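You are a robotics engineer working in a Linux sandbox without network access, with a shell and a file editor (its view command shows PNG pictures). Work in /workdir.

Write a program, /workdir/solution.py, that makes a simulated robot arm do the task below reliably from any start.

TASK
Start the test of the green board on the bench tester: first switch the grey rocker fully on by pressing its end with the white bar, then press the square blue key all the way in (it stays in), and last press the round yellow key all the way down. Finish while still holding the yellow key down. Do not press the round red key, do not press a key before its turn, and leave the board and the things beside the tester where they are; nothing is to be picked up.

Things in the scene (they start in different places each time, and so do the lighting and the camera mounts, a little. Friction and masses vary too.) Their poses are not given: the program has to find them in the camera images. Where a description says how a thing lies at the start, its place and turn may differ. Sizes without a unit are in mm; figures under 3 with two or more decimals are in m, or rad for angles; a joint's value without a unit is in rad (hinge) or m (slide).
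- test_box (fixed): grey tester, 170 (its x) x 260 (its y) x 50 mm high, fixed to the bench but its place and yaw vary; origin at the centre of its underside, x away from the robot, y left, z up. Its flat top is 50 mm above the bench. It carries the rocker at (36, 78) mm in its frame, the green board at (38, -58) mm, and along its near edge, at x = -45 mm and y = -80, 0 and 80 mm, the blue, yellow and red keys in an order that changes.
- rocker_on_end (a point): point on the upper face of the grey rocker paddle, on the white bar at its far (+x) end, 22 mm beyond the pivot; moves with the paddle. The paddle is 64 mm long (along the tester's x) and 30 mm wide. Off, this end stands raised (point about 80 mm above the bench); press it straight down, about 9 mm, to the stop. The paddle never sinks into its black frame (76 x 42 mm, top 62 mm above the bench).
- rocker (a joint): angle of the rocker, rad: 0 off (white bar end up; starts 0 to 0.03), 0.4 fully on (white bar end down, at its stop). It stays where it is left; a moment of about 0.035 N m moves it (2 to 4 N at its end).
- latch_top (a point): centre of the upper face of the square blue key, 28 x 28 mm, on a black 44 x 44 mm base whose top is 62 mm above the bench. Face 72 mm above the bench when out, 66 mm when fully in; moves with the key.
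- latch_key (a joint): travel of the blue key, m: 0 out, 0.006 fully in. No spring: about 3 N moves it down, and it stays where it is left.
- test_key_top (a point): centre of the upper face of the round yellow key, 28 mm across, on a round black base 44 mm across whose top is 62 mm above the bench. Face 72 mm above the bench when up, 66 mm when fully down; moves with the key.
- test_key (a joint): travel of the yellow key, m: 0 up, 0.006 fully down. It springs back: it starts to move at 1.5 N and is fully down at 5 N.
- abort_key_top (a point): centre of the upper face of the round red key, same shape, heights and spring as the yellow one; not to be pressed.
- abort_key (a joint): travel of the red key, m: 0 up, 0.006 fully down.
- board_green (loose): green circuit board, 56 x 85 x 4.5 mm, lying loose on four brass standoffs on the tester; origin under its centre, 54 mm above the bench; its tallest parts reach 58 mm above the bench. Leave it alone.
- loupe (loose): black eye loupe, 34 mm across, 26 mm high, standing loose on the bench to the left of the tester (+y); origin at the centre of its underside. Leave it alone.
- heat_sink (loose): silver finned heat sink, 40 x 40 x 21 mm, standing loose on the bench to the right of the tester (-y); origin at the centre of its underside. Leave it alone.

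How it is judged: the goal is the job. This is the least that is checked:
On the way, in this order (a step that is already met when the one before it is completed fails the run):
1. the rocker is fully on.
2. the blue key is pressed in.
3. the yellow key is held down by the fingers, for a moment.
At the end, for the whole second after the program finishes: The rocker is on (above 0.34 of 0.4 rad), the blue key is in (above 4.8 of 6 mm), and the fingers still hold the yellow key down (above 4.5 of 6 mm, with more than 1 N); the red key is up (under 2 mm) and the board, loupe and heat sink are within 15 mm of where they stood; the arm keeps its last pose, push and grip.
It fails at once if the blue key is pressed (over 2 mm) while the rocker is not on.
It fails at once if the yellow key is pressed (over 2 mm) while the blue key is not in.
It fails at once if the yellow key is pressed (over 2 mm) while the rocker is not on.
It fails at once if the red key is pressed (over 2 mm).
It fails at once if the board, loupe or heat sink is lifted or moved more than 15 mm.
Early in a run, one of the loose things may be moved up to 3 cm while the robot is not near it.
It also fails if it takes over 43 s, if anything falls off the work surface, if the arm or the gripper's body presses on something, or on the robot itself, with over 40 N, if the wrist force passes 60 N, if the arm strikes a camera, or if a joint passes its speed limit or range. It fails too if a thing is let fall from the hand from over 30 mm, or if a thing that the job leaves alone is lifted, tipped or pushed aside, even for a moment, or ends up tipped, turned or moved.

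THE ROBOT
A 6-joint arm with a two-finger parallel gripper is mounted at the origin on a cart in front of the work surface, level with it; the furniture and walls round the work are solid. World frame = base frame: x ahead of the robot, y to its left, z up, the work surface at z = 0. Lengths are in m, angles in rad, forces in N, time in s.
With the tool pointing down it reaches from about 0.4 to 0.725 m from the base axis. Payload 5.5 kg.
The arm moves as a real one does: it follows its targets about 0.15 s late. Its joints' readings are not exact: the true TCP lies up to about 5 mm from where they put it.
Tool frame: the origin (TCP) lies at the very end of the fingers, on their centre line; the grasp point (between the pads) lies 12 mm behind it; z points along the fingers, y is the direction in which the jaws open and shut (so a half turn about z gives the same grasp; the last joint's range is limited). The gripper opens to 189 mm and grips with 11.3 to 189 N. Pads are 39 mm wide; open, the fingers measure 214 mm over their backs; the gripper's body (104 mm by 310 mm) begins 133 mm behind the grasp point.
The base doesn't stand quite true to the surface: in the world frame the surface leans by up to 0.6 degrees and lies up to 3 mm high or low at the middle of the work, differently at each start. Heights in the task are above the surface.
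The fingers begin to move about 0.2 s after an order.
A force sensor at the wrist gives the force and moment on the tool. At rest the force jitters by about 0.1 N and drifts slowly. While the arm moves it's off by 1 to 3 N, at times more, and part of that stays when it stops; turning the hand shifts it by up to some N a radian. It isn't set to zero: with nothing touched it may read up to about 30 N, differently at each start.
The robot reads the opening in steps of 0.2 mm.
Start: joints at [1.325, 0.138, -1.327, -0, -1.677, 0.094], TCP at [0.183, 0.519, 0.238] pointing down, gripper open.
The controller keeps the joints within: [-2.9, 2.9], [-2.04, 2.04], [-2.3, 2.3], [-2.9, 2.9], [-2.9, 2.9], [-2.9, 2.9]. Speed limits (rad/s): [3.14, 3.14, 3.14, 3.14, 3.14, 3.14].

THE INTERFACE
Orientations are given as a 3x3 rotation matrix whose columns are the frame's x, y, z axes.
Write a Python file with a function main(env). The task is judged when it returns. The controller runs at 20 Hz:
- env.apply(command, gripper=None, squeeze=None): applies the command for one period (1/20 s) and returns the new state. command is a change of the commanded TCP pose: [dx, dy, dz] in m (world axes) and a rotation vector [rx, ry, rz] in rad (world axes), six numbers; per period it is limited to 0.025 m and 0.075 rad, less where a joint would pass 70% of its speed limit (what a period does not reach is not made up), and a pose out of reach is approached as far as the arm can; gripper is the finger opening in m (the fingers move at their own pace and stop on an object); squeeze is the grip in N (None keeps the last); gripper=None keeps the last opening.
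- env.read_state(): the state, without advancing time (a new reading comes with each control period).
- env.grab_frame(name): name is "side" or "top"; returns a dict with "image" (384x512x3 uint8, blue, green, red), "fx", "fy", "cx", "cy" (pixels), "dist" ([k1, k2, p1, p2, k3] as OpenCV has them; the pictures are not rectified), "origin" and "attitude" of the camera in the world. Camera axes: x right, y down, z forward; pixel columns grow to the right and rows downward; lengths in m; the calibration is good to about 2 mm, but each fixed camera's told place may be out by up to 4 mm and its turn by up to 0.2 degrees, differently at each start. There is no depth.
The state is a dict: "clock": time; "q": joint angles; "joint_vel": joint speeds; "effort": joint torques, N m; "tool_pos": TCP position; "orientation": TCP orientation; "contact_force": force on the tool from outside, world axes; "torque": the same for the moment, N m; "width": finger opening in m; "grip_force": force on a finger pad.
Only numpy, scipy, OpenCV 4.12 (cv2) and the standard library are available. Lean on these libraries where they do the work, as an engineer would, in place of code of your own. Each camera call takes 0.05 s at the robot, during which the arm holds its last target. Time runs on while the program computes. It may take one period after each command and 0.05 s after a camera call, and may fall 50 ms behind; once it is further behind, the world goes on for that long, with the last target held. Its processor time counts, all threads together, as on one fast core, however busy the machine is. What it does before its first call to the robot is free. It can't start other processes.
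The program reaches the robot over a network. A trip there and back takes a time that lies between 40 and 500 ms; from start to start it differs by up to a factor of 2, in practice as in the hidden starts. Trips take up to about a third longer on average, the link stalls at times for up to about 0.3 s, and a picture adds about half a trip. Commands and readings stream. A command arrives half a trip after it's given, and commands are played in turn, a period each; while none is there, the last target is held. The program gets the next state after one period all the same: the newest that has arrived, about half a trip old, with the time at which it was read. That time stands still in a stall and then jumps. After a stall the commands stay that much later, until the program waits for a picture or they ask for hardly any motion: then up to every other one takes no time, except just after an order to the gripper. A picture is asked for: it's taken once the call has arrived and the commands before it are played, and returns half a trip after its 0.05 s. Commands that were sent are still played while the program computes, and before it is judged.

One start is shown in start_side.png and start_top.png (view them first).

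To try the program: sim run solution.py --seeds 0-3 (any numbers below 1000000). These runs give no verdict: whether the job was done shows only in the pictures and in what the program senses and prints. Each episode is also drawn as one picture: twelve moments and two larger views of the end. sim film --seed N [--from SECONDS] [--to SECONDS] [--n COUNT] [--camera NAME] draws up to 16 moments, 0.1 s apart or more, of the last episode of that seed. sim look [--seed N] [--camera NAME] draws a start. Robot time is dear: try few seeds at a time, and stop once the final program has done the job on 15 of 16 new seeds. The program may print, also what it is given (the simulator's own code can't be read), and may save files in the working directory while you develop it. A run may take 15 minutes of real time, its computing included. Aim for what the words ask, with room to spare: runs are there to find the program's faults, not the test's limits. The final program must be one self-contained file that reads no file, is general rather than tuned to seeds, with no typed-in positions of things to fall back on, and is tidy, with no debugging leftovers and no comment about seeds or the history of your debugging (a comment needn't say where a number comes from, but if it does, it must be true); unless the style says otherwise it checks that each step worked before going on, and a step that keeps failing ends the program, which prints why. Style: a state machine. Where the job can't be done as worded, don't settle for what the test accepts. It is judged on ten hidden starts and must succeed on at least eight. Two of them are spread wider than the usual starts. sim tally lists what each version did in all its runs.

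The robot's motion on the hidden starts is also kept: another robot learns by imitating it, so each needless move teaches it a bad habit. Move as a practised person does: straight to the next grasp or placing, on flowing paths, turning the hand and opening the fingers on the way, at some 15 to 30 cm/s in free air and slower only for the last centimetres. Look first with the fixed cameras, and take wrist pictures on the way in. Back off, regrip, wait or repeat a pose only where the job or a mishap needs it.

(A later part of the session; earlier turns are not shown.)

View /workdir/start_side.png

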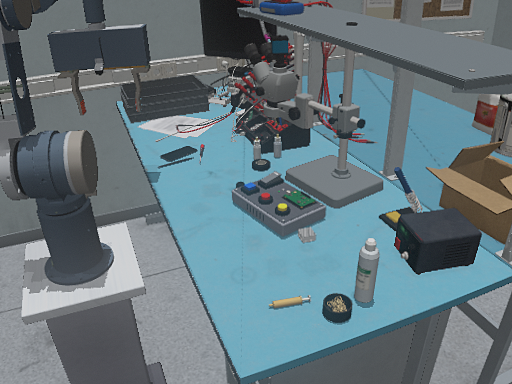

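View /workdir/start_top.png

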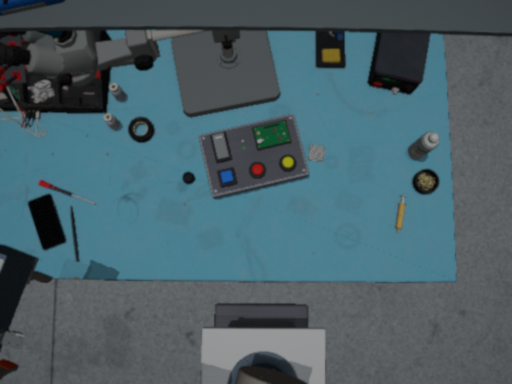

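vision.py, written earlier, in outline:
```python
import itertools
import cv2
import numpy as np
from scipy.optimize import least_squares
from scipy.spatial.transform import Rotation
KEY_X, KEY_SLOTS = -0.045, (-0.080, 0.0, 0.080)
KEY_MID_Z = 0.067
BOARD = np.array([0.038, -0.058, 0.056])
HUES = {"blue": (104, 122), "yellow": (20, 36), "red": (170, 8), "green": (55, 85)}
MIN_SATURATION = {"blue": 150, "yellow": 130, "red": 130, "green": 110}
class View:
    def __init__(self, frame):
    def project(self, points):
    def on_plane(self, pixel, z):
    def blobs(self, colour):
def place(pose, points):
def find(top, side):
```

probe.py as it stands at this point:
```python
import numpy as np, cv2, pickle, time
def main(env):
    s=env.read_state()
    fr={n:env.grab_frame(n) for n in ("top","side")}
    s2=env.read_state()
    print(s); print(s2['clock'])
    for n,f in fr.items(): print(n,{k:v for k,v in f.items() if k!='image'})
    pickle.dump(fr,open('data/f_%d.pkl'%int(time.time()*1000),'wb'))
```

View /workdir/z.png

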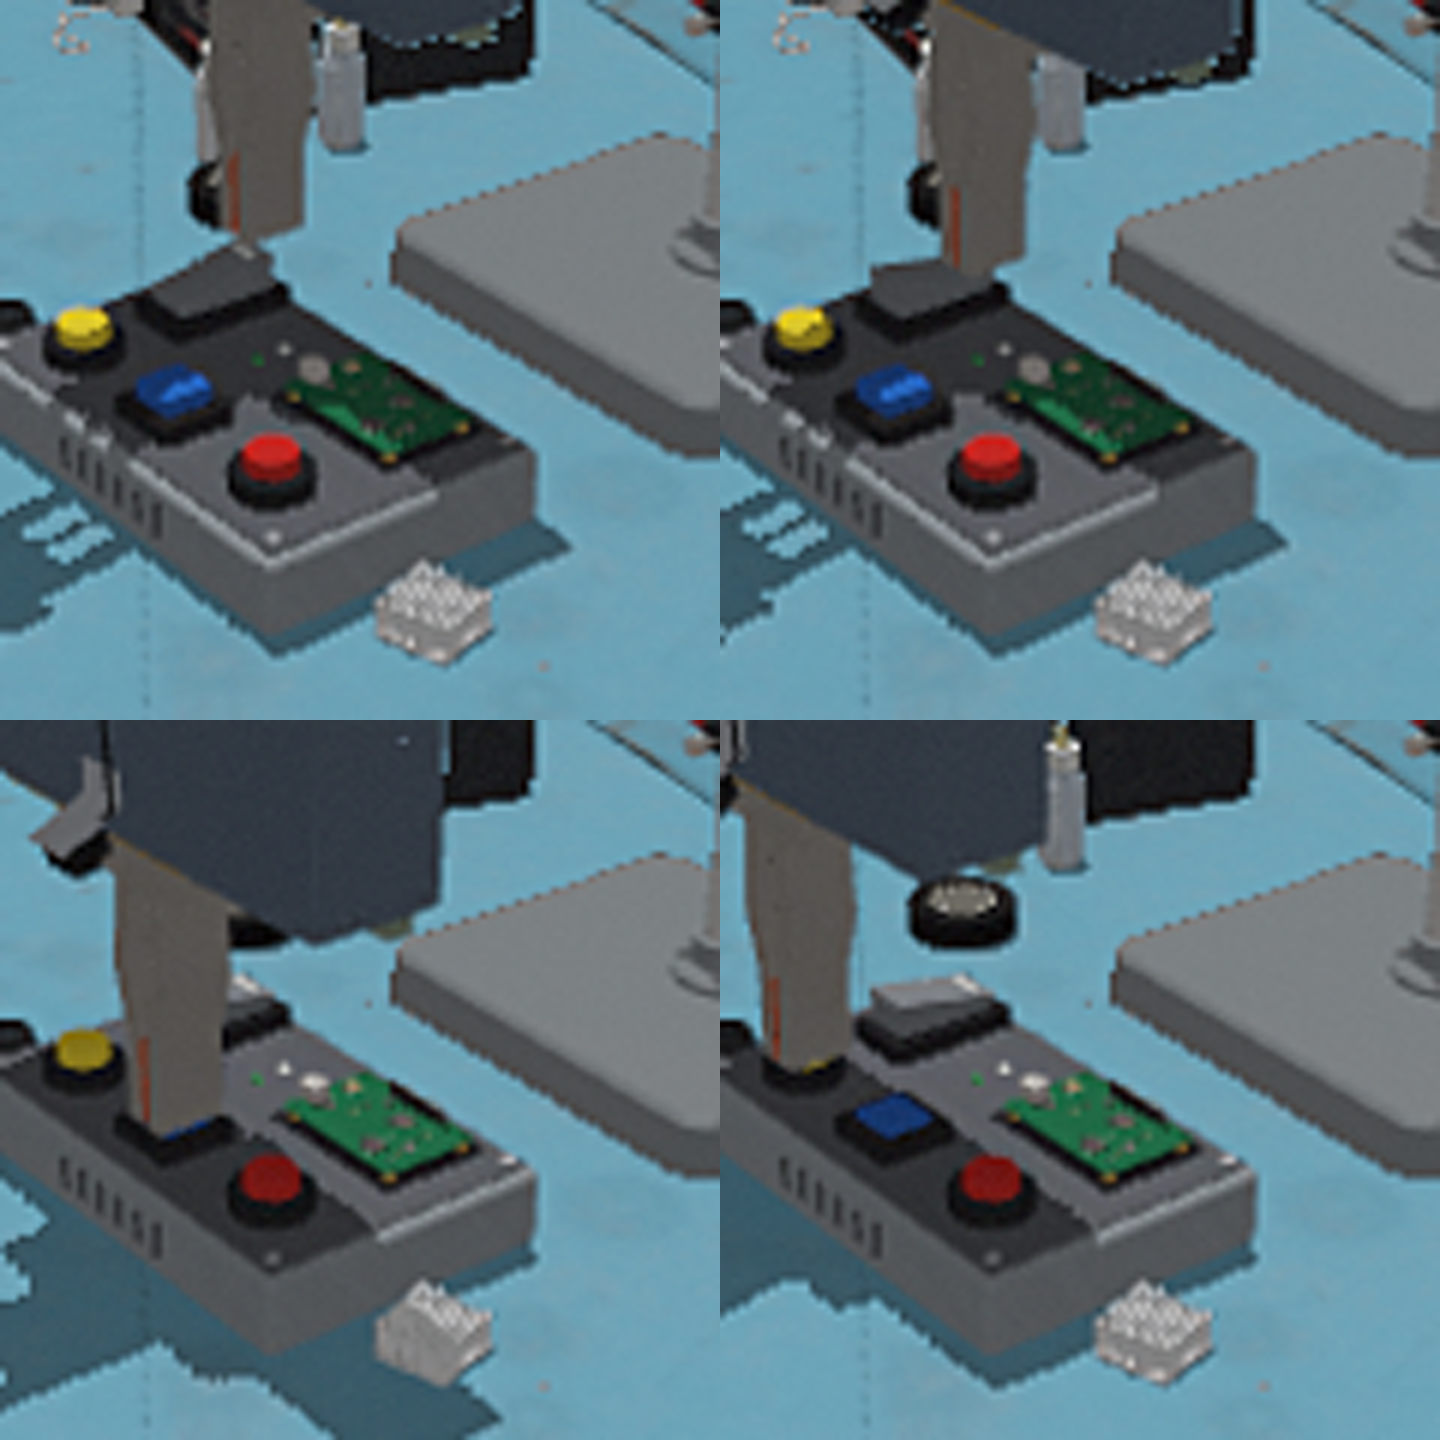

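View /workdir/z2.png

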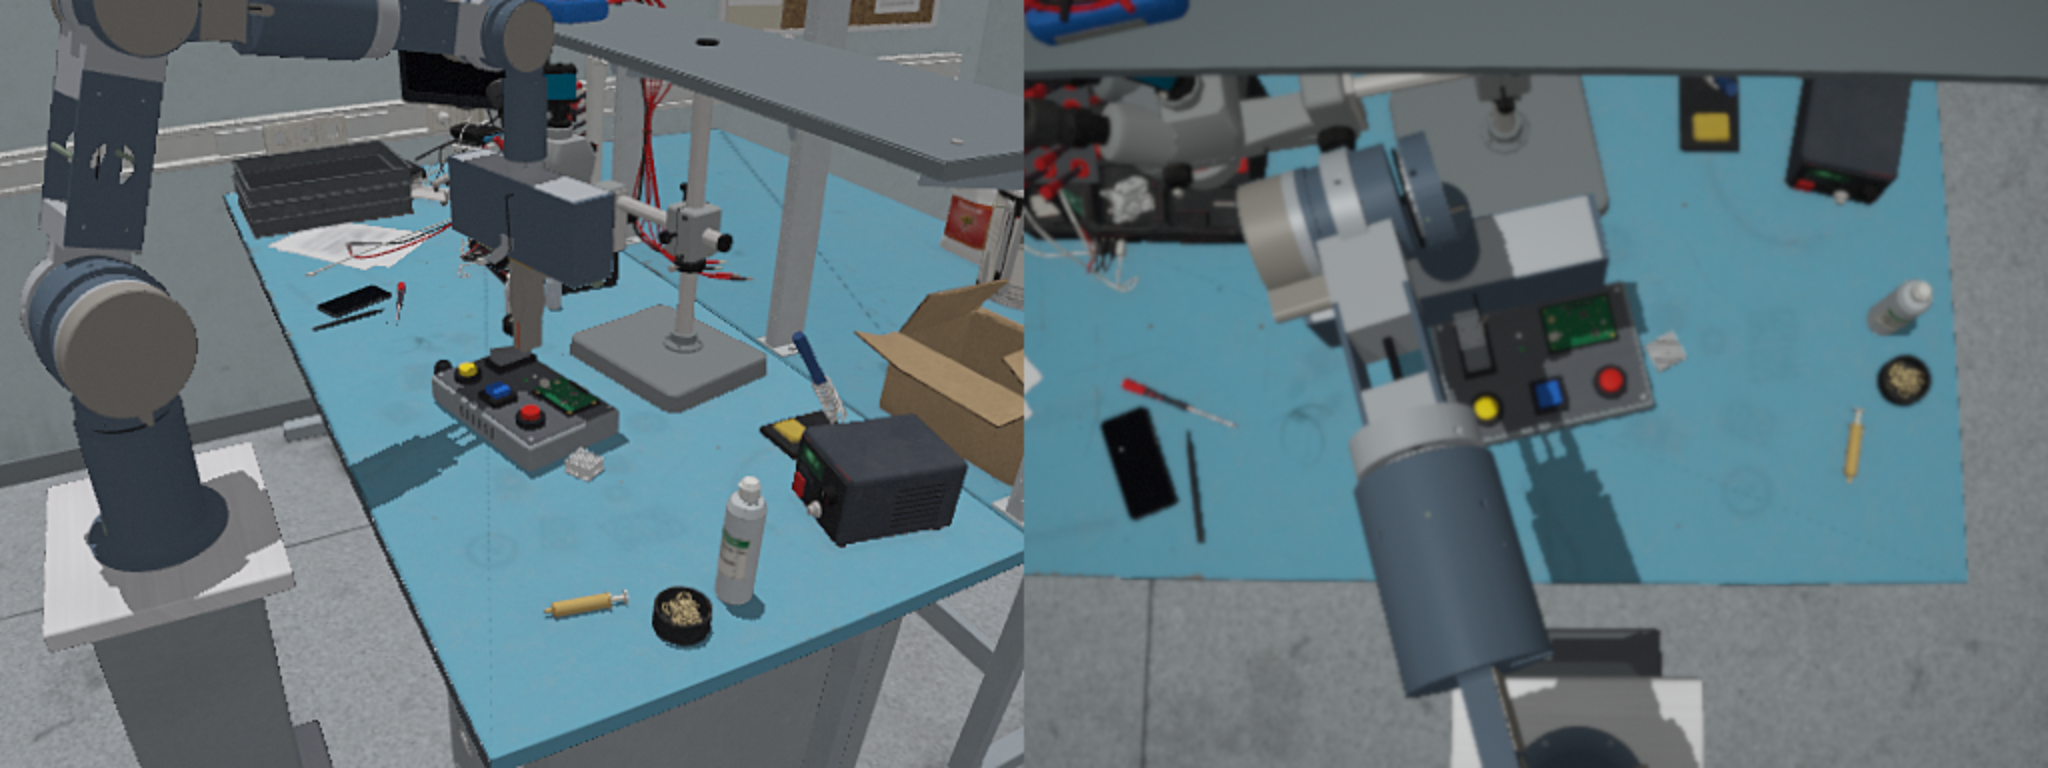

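```bash
cd /workdir; python3 - <<'E'
import pickle,glob,cv2,numpy as np
from vision import *
np.set_printoptions(suppress=True,precision=3,linewidth=200)
d=pickle.load(open(sorted(glob.glob('data/e_*'))[-1],'rb'))
p=d['pics'][1];T,S=View(p['top']),View(p['side'])
def ray(v,uv):
    q=v.on_plane(np.array(uv,float),0)-v.origin;return q/np.linalg.norm(q)
def tri(a,b):
    A=0;B=0
    for v,u in((T,a),(S,b)):
        r=ray(v,u);P=np.eye(3)-np.outer(r,r);A=A+P;B=B+P@v.origin
    return np.linalg.solve(A,B)
w=tri((202,97),(264,17.5));print('wrist disc',w,p['s']['tool_pos'],p['s']['q'])
for uv in[(198,67),(165,74),(112,92),(123,159)]:print(uv,T.on_plane(np.array(uv,float),w[2]))
n=np.cross(ray(T,(100,34.5)),ray(T,(450,38.5)))
for uv in[(290,21),(380,52),(472,83),(380,58),(472,92)]:
    r=ray(S,uv);print('shelf',uv,S.origin+r*((T.origin-S.origin)@n)/(r@n))
cv2.imwrite('z.png',np.vstack([cv2.resize(p['side']['image'][:130,200:512],None,fx=4,fy=4,interpolation=cv2.INTER_NEAREST),cv2.resize(p['top']['image'][:170,60:372],None,fx=4,fy=4,interpolation=cv2.INTER_NEAREST)]))
E
```

View /workdir/z.png

```text
wrist disc [0.601 0.137 0.55 ] [0.599 0.141 0.076] [ 0.315  0.331 -1.427 -0.    -1.382  0.088]
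(198, 67) [0.652 0.145 0.55 ]
(165, 74) [0.639 0.2   0.55 ]
(112, 92) [0.608 0.288 0.55 ]
(123, 159) [0.494 0.263 0.55 ]
shelf (290, 21) [0.725 0.218 0.522]
shelf (380, 52) [ 0.725 -0.221  0.515]
shelf (472, 83) [ 0.722 -0.49   0.517]
shelf (380, 58) [ 0.733 -0.213  0.499]
shelf (472, 92) [ 0.731 -0.486  0.499]
```

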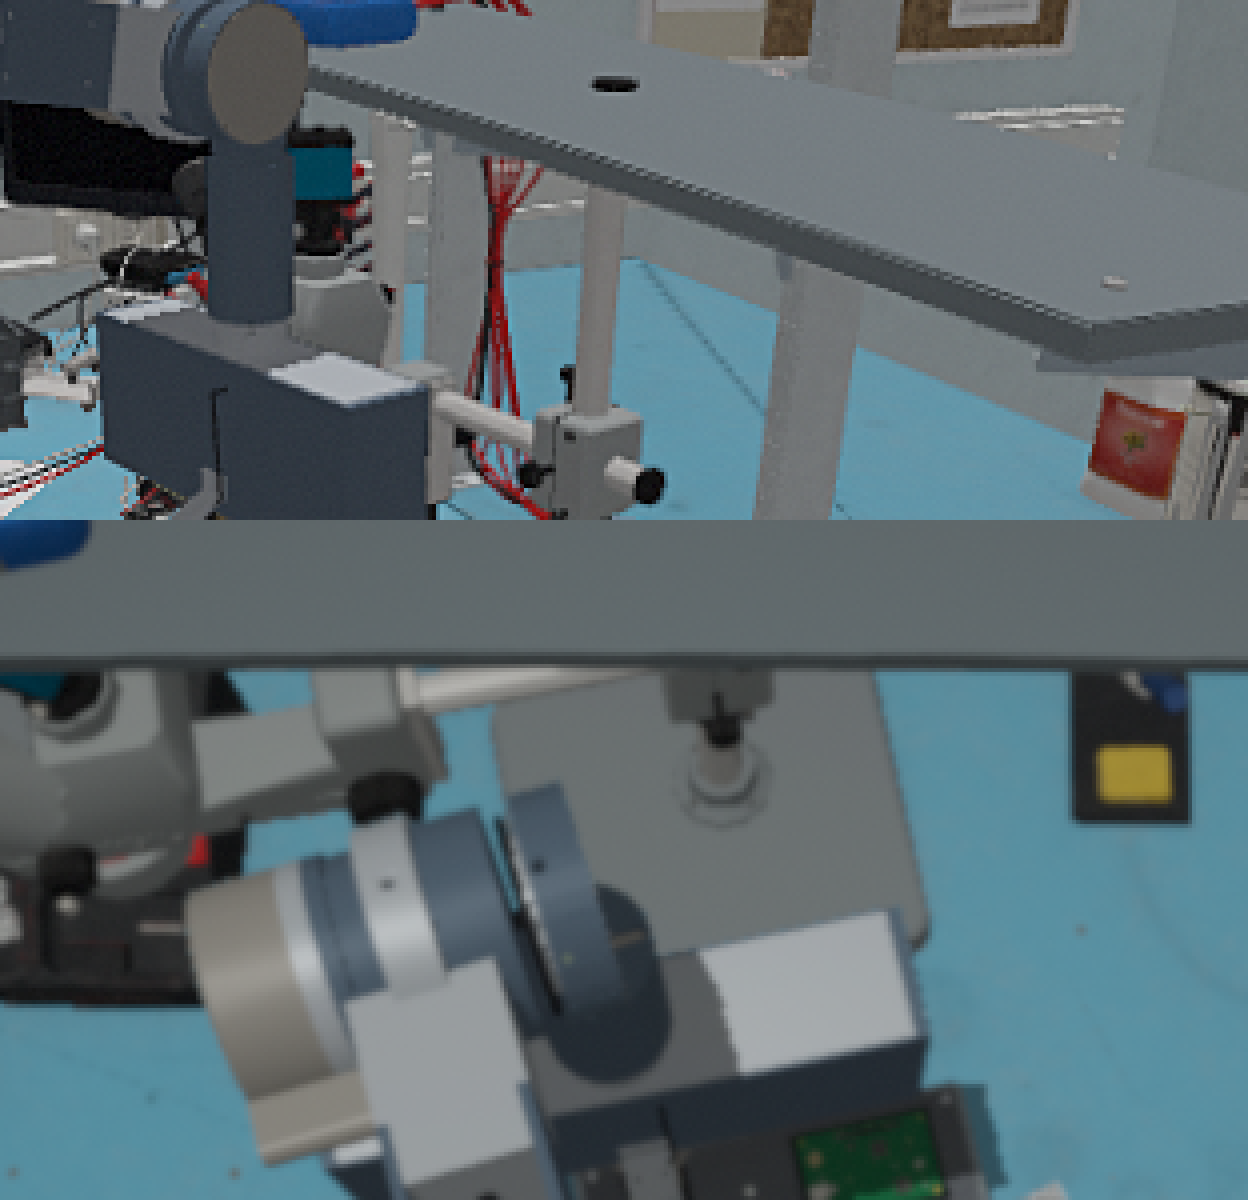

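```bash
cd /workdir; cat > solution.py <<'E'
"""Start the bench test: rocker on, blue key in, yellow key held down.

The two fixed cameras locate the tester by its three coloured keys. The shut
fingers then press each control in turn. A press counts only if the wrist sensor
felt the control give way through its stroke and then meet a firm stop.

    LOOK -> APPROACH -> PRESS -> HOLD -> DONE
               ^----------'  (next control, or another try)
"""
import itertools
from dataclasses import dataclass
from enum import Enum, auto

import cv2
import numpy as np
from scipy.interpolate import BPoly
from scipy.optimize import least_squares
from scipy.spatial.transform import Rotation, Slerp

# Units: m, rad, N, s.
PERIOD = 0.05
UP = np.array([0.0, 0.0, 1.0])
MAX_TRIES = 3

# The tester, in its own frame.
KEY_X = -0.045
KEY_SLOTS = (-0.080, 0.0, 0.080)
KEY_TOP = 0.072
KEY_MIDDLE = 0.067          # height of the centre of a key's coloured body
KEY_STROKE = 0.006
ROCKER_PIVOT = np.array([0.036, 0.078, 0.0756])     # on the paddle's upper face
ROCKER_HALF_LENGTH = 0.032
ROCKER_SLOPE = 0.2          # of the paddle at either stop
ROCKER_LEVER = 0.019        # from the pivot to the fingertips' near edge

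# Vision.
KEY_HUES = {"blue": (101, 125), "yellow": (18, 40), "red": (168, 10)}
MIN_SATURATION, MIN_VALUE = 115, 50
KEY_AREA = (25, 400)        # pixels
LAYOUT_TOLERANCE = 0.006
SIDE_MATCH = 10.0           # pixels
BLOB_NOISE, CAMERA_SHIFT = 0.4, 1.4     # pixels
BENCH_HEIGHT_NOISE = 0.002

# The hand, and the room it has in front of the shelf over the bench.
TIP_HALF_WIDTH = 0.0195
SHUT_WIDTH = 0.005
SQUEEZE = 40.0
WRIST_HEIGHT = 0.475        # above the TCP
WRIST_RADIUS = 0.052
WRIST_OVERHANG = 0.16       # of its motor, to the left of the arm
WRIST_MAX_X = 0.685
MAX_LEAN = 0.35

# Free motion.
CRUISE_SPEED = 0.28
TURN_SPEED = 1.3
ACCELERATION = 0.6
BRAKING_RATE = 4.5          # speed per distance left, 1/s
DESCENT_HEIGHT = 0.10
HOP_HEIGHT = 0.042

# Pressing.
FEEL_SPEED = 0.013
CREEP_SPEED = 0.003
MAX_LEAD = 0.003            # of the target over the reading; bounds the force
ZERO_SAMPLES = 6
TOUCH_FORCE = 0.7
STOP_FORCE = 7.0
STOP_RISE, STOP_SPAN = 2.5, 0.0005      # a stop: this much force over this little travel
JAM_FORCE = 20.0
HOLD_FORCE = (8.0, 24.0)
ARM_STIFFNESS = 15000.0     # N/m
SETTLE_TIME = 0.4
PRESS_TIMEOUT = 8.0


class View:
    """A picture with its calibration."""

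    def __init__(self, frame):
        self.hsv = cv2.cvtColor(frame["image"], cv2.COLOR_BGR2HSV)
        self.matrix = np.array([[frame["fx"], 0.0, frame["cx"]],
                                [0.0, frame["fy"], frame["cy"]],
                                [0.0, 0.0, 1.0]])
        self.dist = np.asarray(frame["dist"], float)
        self.origin = np.asarray(frame["origin"], float)
        self.attitude = np.asarray(frame["attitude"], float)

    def project(self, points):
        local = (points - self.origin) @ self.attitude
        pixels, _ = cv2.projectPoints(local, np.zeros(3), np.zeros(3), self.matrix, self.dist)
        return pixels[:, 0]

    def on_plane(self, pixel, height):
        """World x, y of a pixel that shows something at the given height."""
        xy = cv2.undistortPoints(np.array([[pixel]], float), self.matrix, self.dist)[0, 0]
        ray = self.attitude @ np.append(xy, 1.0)
        return (self.origin + ray * (height - self.origin[2]) / ray[2])[:2]

    def blobs(self, colour):
        """Pixel centres of the key-sized patches of a colour."""
        low, high = KEY_HUES[colour]
        hue, saturation, value = cv2.split(self.hsv)
        mask = (hue.astype(int) - low) % 180 <= (high - low) % 180
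        mask &= (saturation >= MIN_SATURATION) & (value >= MIN_VALUE)
        _, _, stats, centres = cv2.connectedComponentsWithStats(mask.astype(np.uint8))
        areas = stats[1:, cv2.CC_STAT_AREA]
        return centres[1:][(areas >= KEY_AREA[0]) & (areas <= KEY_AREA[1])]


def to_world(pose, points):
    """Points of the tester's frame in the world, for a pose (x, y, z, yaw)."""
    return Rotation.from_euler("z", pose[3]).apply(points) + pose[:3]


def match_keys(top):
    """Find the blobs that stand in a row as the keys do.

    Returns the tester's rough pose, the keys in its frame and their pixels (both
    in the order of KEY_HUES), or None.
    """
    candidates = [[(pixel, top.on_plane(pixel, KEY_MIDDLE)) for pixel in top.blobs(colour)]
                  for colour in KEY_HUES]
    best, best_error = None, LAYOUT_TOLERANCE
    for trio in itertools.product(*candidates):
        pixels, places = map(np.array, zip(*trio))
        if np.ptp(places, axis=0).max() > np.ptp(KEY_SLOTS) + 2 * LAYOUT_TOLERANCE:
            continue
        # The tester's y axis points left, so the slots follow the world's y.
        slots = np.array(KEY_SLOTS)[np.argsort(np.argsort(places[:, 1]))]
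        keys = np.array([[KEY_X, slot, KEY_MIDDLE] for slot in slots])
        row = slots @ places
        pose = np.array([0.0, 0.0, 0.0, np.arctan2(-row[0], row[1])])
        pose[:2] = (places - to_world(pose, keys)[:, :2]).mean(axis=0)
        error = np.linalg.norm(to_world(pose, keys)[:, :2] - places, axis=1).max()
        if error < best_error:
            best, best_error = (pose, keys, pixels), error
    return best


def locate_tester(top, side):
    """The tester's pose and the y of each key in its frame, or None."""
    match = match_keys(top)
    if match is None:
        return None
    rough, keys, top_pixels = match

    side_pixels = {}
    expected = side.project(to_world(rough, keys))
    for index, colour in enumerate(KEY_HUES):
        blobs = side.blobs(colour)
        gaps = np.linalg.norm(blobs - expected[index], axis=1)
        if len(gaps) and gaps.min() < SIDE_MATCH:
            side_pixels[index] = blobs[gaps.argmin()]

    def residuals(unknowns):
        """Each camera's mounting error is fitted as a small shift of its picture."""
        pose, top_shift, side_shift = np.split(unknowns, [4, 6])
        points = to_world(pose, keys)
        in_side = side.project(points) + side_shift
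        misses = [*(top.project(points) + top_shift - top_pixels),
                  *(in_side[index] - pixel for index, pixel in side_pixels.items())]
        return np.r_[np.ravel(misses) / BLOB_NOISE, unknowns[4:] / CAMERA_SHIFT,
                     pose[2] / BENCH_HEIGHT_NOISE]

    fit = least_squares(residuals, np.r_[rough, np.zeros(4)], x_scale="jac")
    return fit.x[:4], dict(zip(KEY_HUES, keys[:, 1]))


@dataclass
class Plan:
    """Where and how to press one control."""
    touch: np.ndarray       # TCP position at which the fingers should meet it
    attitude: Rotation
    stroke: float
    stroke_doubt: float     # how much shorter the stroke may prove


def clearing_lean(pose, point):
    """How far the hand must lean back over a point to keep the wrist off the shelf."""
    x, y, _ = to_world(pose, point)
    overhang = WRIST_OVERHANG * max(0.0, -y) / np.hypot(x, y)
    excess = x + overhang + WRIST_RADIUS - WRIST_MAX_X
    return float(np.clip(excess / (WRIST_HEIGHT * np.cos(pose[3])), 0.0, MAX_LEAN))


def hand_pose(pose, edge, lean):
    """TCP position and attitude that put the fingertips' near edge on a point."""
    attitude = Rotation.from_euler("ZYX", [pose[3], -lean, np.pi])
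    return to_world(pose, edge) + attitude.apply([TIP_HALF_WIDTH, 0.0, 0.0]), attitude


def plan_rocker(pose, lever):
    """The fingertips meet the paddle's raised end and finish the stroke with their near edge."""
    lean = clearing_lean(pose, ROCKER_PIVOT + [lever + TIP_HALF_WIDTH, 0.0, 0.0])
    rise = ROCKER_SLOPE * lever + (ROCKER_HALF_LENGTH - lever) * max(0.0, ROCKER_SLOPE - lean)
    touch, attitude = hand_pose(pose, ROCKER_PIVOT + [lever, 0.0, rise], lean)
    return Plan(touch, attitude, rise + ROCKER_SLOPE * lever, 0.001 + 0.005 * lean)


def plan_key(pose, slot):
    """A leaning hand moves its low edge in over the key, to keep it off the key's base."""
    centre = np.array([KEY_X, slot, KEY_TOP])
    lean = clearing_lean(pose, centre)
    edge = centre - [TIP_HALF_WIDTH * (1.0 - lean / MAX_LEAN), 0.0, 0.0]
    touch, attitude = hand_pose(pose, edge, lean)
    return Plan(touch, attitude, KEY_STROKE, 0.0)


class Arm:
    """Streams TCP targets and keeps the newest state."""

    def __init__(self, env):
        self.env = env
        self.state = env.read_state()
        self.target = np.array(self.state["tool_pos"], float)
        self.attitude = Rotation.from_matrix(self.state["orientation"])
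        self.fresh = True
        self.grip_order = {}

    @property
    def height(self):
        return self.state["tool_pos"][2]

    @property
    def force(self):
        return self.state["contact_force"][2]

    @property
    def clock(self):
        return self.state["clock"]

    def shut_fingers(self):
        """The order goes out with the next step."""
        self.grip_order = {"gripper": 0.0, "squeeze": SQUEEZE}

    def step(self, target, attitude=None):
        attitude = self.attitude if attitude is None else attitude
        command = np.r_[target - self.target, (attitude * self.attitude.inv()).as_rotvec()]
        before = self.clock
        self.state = self.env.apply(command, **self.grip_order)
        self.fresh = self.clock > before
        self.target, self.attitude, self.grip_order = target, attitude, {}

    def dwell(self, duration):
        for _ in range(round(duration / PERIOD)):
            self.step(self.target)

    def glide(self, handles, goal, attitude):
        """Follow a Bezier curve, turning the hand on the way, and arrive at FEEL_SPEED."""
        curve = BPoly(np.array([self.target, *handles, goal])[:, None], [0.0, 1.0])
        points = curve(np.linspace(0.0, 1.0, 400))
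        pieces = np.linalg.norm(np.diff(points, axis=0), axis=1)
        done = np.r_[0.0, np.cumsum(pieces)]
        left = done[-1] - done

        turn = Slerp([0.0, 1.0], Rotation.concatenate([self.attitude, attitude]))
        angle = (attitude * self.attitude.inv()).magnitude()
        turn_length = 0.85 * done[-1]
        cruise = min(CRUISE_SPEED, TURN_SPEED * turn_length / max(1.5 * angle, 1e-6))
        speed = np.minimum.reduce([np.sqrt(2 * ACCELERATION * done),
                                   np.sqrt(FEEL_SPEED ** 2 + 2 * ACCELERATION * left),
                                   FEEL_SPEED + BRAKING_RATE * left]).clip(max=cruise)
        times = np.r_[0.0, np.cumsum(2 * pieces / (speed[:-1] + speed[1:]))]

        for time in np.linspace(0.0, times[-1], int(np.ceil(times[-1] / PERIOD)) + 1)[1:]:
            share = min(1.0, np.interp(time, times, done) / turn_length)
            target = np.array([np.interp(time, times, axis) for axis in points.T])
            self.step(target, turn(min(1.0, share ** 2 * (3 - 2 * share))))


class Feel:
    """Force against height over one press, zeroed on the first readings."""

    def __init__(self):
        self.heights, self.forces = [], []

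    def add(self, height, force):
        self.heights.append(height)
        self.forces.append(force)

    @property
    def zero(self):
        return np.median(self.forces[:ZERO_SAMPLES])

    def touch_height(self):
        """Height at which the present contact began, or None while the fingers are free."""
        if len(self.forces) < ZERO_SAMPLES:
            return None
        last_free = np.flatnonzero(np.array(self.forces) - self.zero < TOUCH_FORCE)[-1]
        return self.heights[last_free] if last_free < len(self.forces) - 1 else None

    def at_stop(self):
        if not self.forces:
            return False
        load = self.forces[-1] - self.zero
        nearby = np.array(self.forces)[np.array(self.heights) < self.heights[-1] + STOP_SPAN]
        return load > JAM_FORCE or (load > STOP_FORCE and self.forces[-1] - nearby.min() > STOP_RISE)


class State(Enum):
    LOOK = auto()
    APPROACH = auto()
    PRESS = auto()
    HOLD = auto()
    DONE = auto()
    FAILED = auto()


class Job:
    """The state machine: each handler does one step and returns the next state."""

    def __init__(self, env):
        self.env = env
        self.arm = Arm(env)
        self.controls = ["rocker", "blue", "yellow"]    # still to be pressed
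        self.pose = self.slots = self.plan = self.feel = None
        self.lever = ROCKER_LEVER
        self.height_doubt = 0.012       # shrinks once the tester has been touched
        self.first_touch = -np.inf      # highest contact with the present control
        self.on_tester = False
        self.tries = 0

    def run(self):
        handlers = {State.LOOK: self.look, State.APPROACH: self.approach,
                    State.PRESS: self.press, State.HOLD: self.hold}
        state = State.LOOK
        while state in handlers:
            state = handlers[state]()

    def retry(self, state, reason):
        self.tries += 1
        if self.tries < MAX_TRIES:
            print(f"Trying again: {reason}.")
            return state
        print(f"Giving up: {reason}.")
        if self.on_tester:
            lifted = self.arm.target + HOP_HEIGHT * UP
            self.arm.glide([], lifted, self.arm.attitude)
        return State.FAILED

    def look(self):
        top, side = (View(self.env.grab_frame(name)) for name in ("top", "side"))
        found = locate_tester(top, side)
        if found is None:
            return self.retry(State.LOOK, "the tester's three keys were not found")
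        self.pose, self.slots = found
        self.tries = 0
        self.arm.shut_fingers()
        return State.APPROACH

    def approach(self):
        """One flowing move that ends going straight down, just above the control."""
        arm, name = self.arm, self.controls[0]
        if name == "rocker":
            self.plan = plan_rocker(self.pose, self.lever)
        else:
            self.plan = plan_key(self.pose, self.slots[name])
        goal = self.plan.touch + self.height_doubt * UP
        if self.on_tester:
            handles = [arm.target + HOP_HEIGHT * UP, goal + HOP_HEIGHT * UP]
        else:
            handles = [arm.target + (goal - arm.target) * [0.5, 0.5, 0.0],
                       goal + DESCENT_HEIGHT * UP]
        arm.glide(handles, goal, self.plan.attitude)
        self.on_tester = True
        if arm.state["width"] > SHUT_WIDTH:
            arm.shut_fingers()
            return self.retry(State.APPROACH, "the fingers are not shut")
        return State.PRESS

    def push_to_stop(self):
        """Go down until a stop is felt, creeping once it is due. Tells whether one was."""
        arm, plan = self.arm, self.plan
        self.feel = Feel()
        start = arm.target[2]
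        lowest = plan.touch[2] - plan.stroke - self.height_doubt
        for _ in range(round(PRESS_TIMEOUT / PERIOD)):
            if arm.fresh and (self.feel.heights or arm.height < start):
                self.feel.add(arm.height, arm.force)
            if self.feel.at_stop():
                return True
            if arm.height < lowest:
                break
            now = arm.target[2]
            height = now - FEEL_SPEED * PERIOD
            touch = self.feel.touch_height()
            if touch is not None:
                stop_due = touch - plan.stroke + plan.stroke_doubt
                height = max(height, min(stop_due, now - CREEP_SPEED * PERIOD * arm.fresh))
            height = max(height, min(plan.touch[2], arm.height - MAX_LEAD))
            arm.step(arm.target + min(0.0, height - now) * UP)
        return False

    def press(self):
        name, plan = self.controls[0], self.plan
        if not self.push_to_stop():
            return self.press_again(f"no stop was felt under the {name} control", too_low=True)

        stop = self.arm.height
        touch = self.feel.touch_height()
        self.first_touch = max(self.first_touch, stop if touch is None else touch)
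        stroke = self.first_touch - stop
        height_error = stop - (plan.touch[2] - plan.stroke)
        if stroke < 0.75 * (plan.stroke - 2 * plan.stroke_doubt):
            return self.press_again(f"the {name} control gave way by only {stroke * 1e3:.1f} mm",
                                    too_low=height_error < -0.5 * plan.stroke)

        print(f"{name}: at its stop after {stroke * 1e3:.1f} mm.")
        self.pose[2] += height_error
        self.height_doubt = 0.007
        self.first_touch, self.tries = -np.inf, 0
        self.controls.pop(0)
        return State.APPROACH if self.controls else State.HOLD

    def press_again(self, reason, too_low):
        """Fingers that sank too low passed the rocker's end; others were too near its pivot."""
        if self.controls[0] == "rocker":
            self.lever += -0.007 if too_low else 0.007
        return self.retry(State.APPROACH, reason)

    def hold(self):
        """Check that the yellow key stays on its stop, firmly but not hard."""
        arm = self.arm
        arm.dwell(SETTLE_TIME)
        load = arm.force - self.feel.zero
        if HOLD_FORCE[0] <= load <= HOLD_FORCE[1]:
            print(f"Holding the yellow key down with {load:.1f} N.")
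            return State.DONE
        arm.step(arm.target + (load - np.mean(HOLD_FORCE)) / ARM_STIFFNESS * UP)
        return self.retry(State.HOLD, f"the yellow key is held with {load:.1f} N")


def main(env):
    Job(env).run()
E
cat > mkdbg.sh <<'E'
sed 's/^def main(env)/def real_main(env)/' solution.py > dbg.py
cat >> dbg.py <<'F'

import pickle,time as _t
def main(env):
    log=[];fr={}
    class W:
        def read_state(s): return env.read_state()
        def grab_frame(s,n): fr[n]=env.grab_frame(n); return fr[n]
        def apply(s,c,**k):
            st=env.apply(c,**k); log.append((np.array(c),st)); return st
    s0=env.read_state()
    j=Job(W()); j.run()
    for i in range(20): W().apply(np.zeros(6))
    end={n:env.grab_frame(n) for n in('side','top')}
    name='data/r_%d.pk'%int(_t.time()*1000)
    print(name,j.pose.round(4))
    pickle.dump(dict(log=log,fr=fr,end=end,s0=s0,pose=j.pose),open(name,'wb'))
F
E
sh mkdbg.sh
python3 - <<'E'
import pickle,glob,cv2,time,numpy as np
import solution as S
f=pickle.load(open(sorted(glob.glob('data/f_*'))[0],'rb'))
t=time.time();print(S.locate_tester(S.View(f['top']),S.View(f['side'])),time.time()-t)
for i in range(2,14):
    f['top']['image']=cv2.imread('pics/look_%d.png'%i);v=S.View(f['top'])
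    m=S.match_keys(v);print(i+1,m[0].round(3),m[1][:,1],[len(v.blobs(c)) for c in S.KEY_HUES],S.plan_rocker(m[0],.019).touch.round(3))
E
sim run dbg.py --seeds 3; sim run dbg.py --seeds 10
```

```text
(array([ 0.54397671,  0.08239799, -0.00082588, -0.10093113]), {'blue': np.float64(0.08), 'yellow': np.float64(-0.08), 'red': np.float64(0.0)}) 0.10704231262207031
3 [ 0.596 -0.133  0.     0.06 ] [-0.08  0.    0.08] [2, 3, 12] [ 0.666 -0.05   0.083]
4 [ 0.546 -0.049  0.     0.006] [ 0.08 -0.08  0.  ] [2, 3, 8] [0.62  0.029 0.082]
5 [ 0.52  -0.013  0.    -0.394] [ 0.    0.08 -0.08] [2, 3, 11] [0.618 0.03  0.082]
6 [ 0.491 -0.074  0.     0.097] [ 0.   -0.08  0.08] [3, 2, 9] [0.557 0.011 0.082]
7 [0.481 0.188 0.    0.03 ] [-0.08  0.    0.08] [3, 3, 6] [0.554 0.268 0.082]
8 [ 0.463  0.001  0.    -0.114] [ 0.   -0.08  0.08] [2, 3, 10] [0.546 0.07  0.082]
9 [0.457 0.049 0.    0.069] [ 0.08  0.   -0.08] [2, 3, 11] [0.526 0.132 0.082]
10 [ 0.491 -0.123  0.    -0.661] [ 0.   -0.08  0.08] [2, 3, 10] [ 0.597 -0.107  0.082]
11 [ 0.451 -0.093  0.    -0.34 ] [-0.08  0.08  0.  ] [2, 3, 10] [ 0.548 -0.044  0.082]
12 [ 0.523  0.07   0.    -0.42 ] [ 0.08 -0.08  0.  ] [2, 3, 11] [0.623 0.111 0.082]
13 [ 0.57  -0.049  0.    -0.139] [ 0.08  0.   -0.08] [2, 3, 10] [0.655 0.018 0.082]
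14 [ 0.453 -0.11   0.    -0.199] [ 0.   -0.08  0.08] [2, 3, 9] [ 0.541 -0.048  0.082]
seed 3: ran (16.53 s)
  peaks (forces smoothed over 0.04 s; joint_speed as a share of its limit): {'wrist_N': 18.07, 'joint_speed': 0.18}
  printed:
    rocker: at its stop after 8.0 mm.
    blue: at its stop after 6.2 mm.
    yellow: at its stop after 6.3 mm.
    Holding the yellow key down with 17.4 N.
    data/r_1799217581848.pk [ 0.6088 -0.1274 -0.0021  0.0626]
seed 3 drawn, picture: /workdir/pics/film_4_3.png
1 run
seed 10: ran (16.79 s)
  peaks (forces smoothed over 0.04 s; joint_speed as a share of its limit): {'wrist_N': 19.47, 'joint_speed': 0.21}
  printed:
    rocker: at its stop after 9.6 mm.
    blue: at its stop after 6.2 mm.
    yellow: at its stop after 6.2 mm.
    Holding the yellow key down with 18.5 N.
    data/r_1799217660864.pk [ 0.5043 -0.1372  0.0021 -0.673 ]
seed 10 drawn, picture: /workdir/pics/film_5_10.png
1 run
```

View /workdir/pics/film_4_3.png

```bash
cd /workdir; cat > plot.py <<'E'
import pickle,glob,sys,cv2,numpy as np
import solution as S
n=int(sys.argv[1]);files=sorted(glob.glob('data/r_*'))[-n:]
rows=[]
for p in files:
    d=pickle.load(open(p,'rb'));L=d['log']
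    tg=d['s0']['tool_pos']+np.cumsum([c[:3] for c,_ in L],0);P=np.array([s['tool_pos'] for _,s in L]);F=np.array([s['contact_force'][2] for _,s in L]);F-=F[0];t=np.array([s['clock'] for _,s in L])
    v=np.r_[0,np.linalg.norm(np.diff(tg,axis=0),axis=1)/.05]
    im=np.full((360,1200,3),255,np.uint8);X=t*70
    for k in range(0,360,30):cv2.line(im,(0,k),(1200,k),(230,230,230))
    for k in range(18):cv2.line(im,(k*70,0),(k*70,360),(230,230,230))
    for y,c in((330-(tg[:,2]-.06)*6000,(255,150,0)),(330-(P[:,2]-.06)*6000,(0,0,0)),(330-F*15,(0,0,255)),(330-v*1000,(0,160,0))):
        cv2.polylines(im,[np.c_[X,y].astype(np.int32)],False,c,1,cv2.LINE_AA)
    V=S.View(d['end']['side']);u=V.project(d['pose'][None,:3]+[0,0,.07])[0].astype(int)
    rows.append(np.hstack([im,cv2.resize(d['end']['side']['image'][u[1]-50:u[1]+50,u[0]-50:u[0]+50],(360,360),interpolation=cv2.INTER_CUBIC)]))
cv2.imwrite('z.png',np.vstack(rows))
E
python3 plot.py 2
```

View /workdir/z.png

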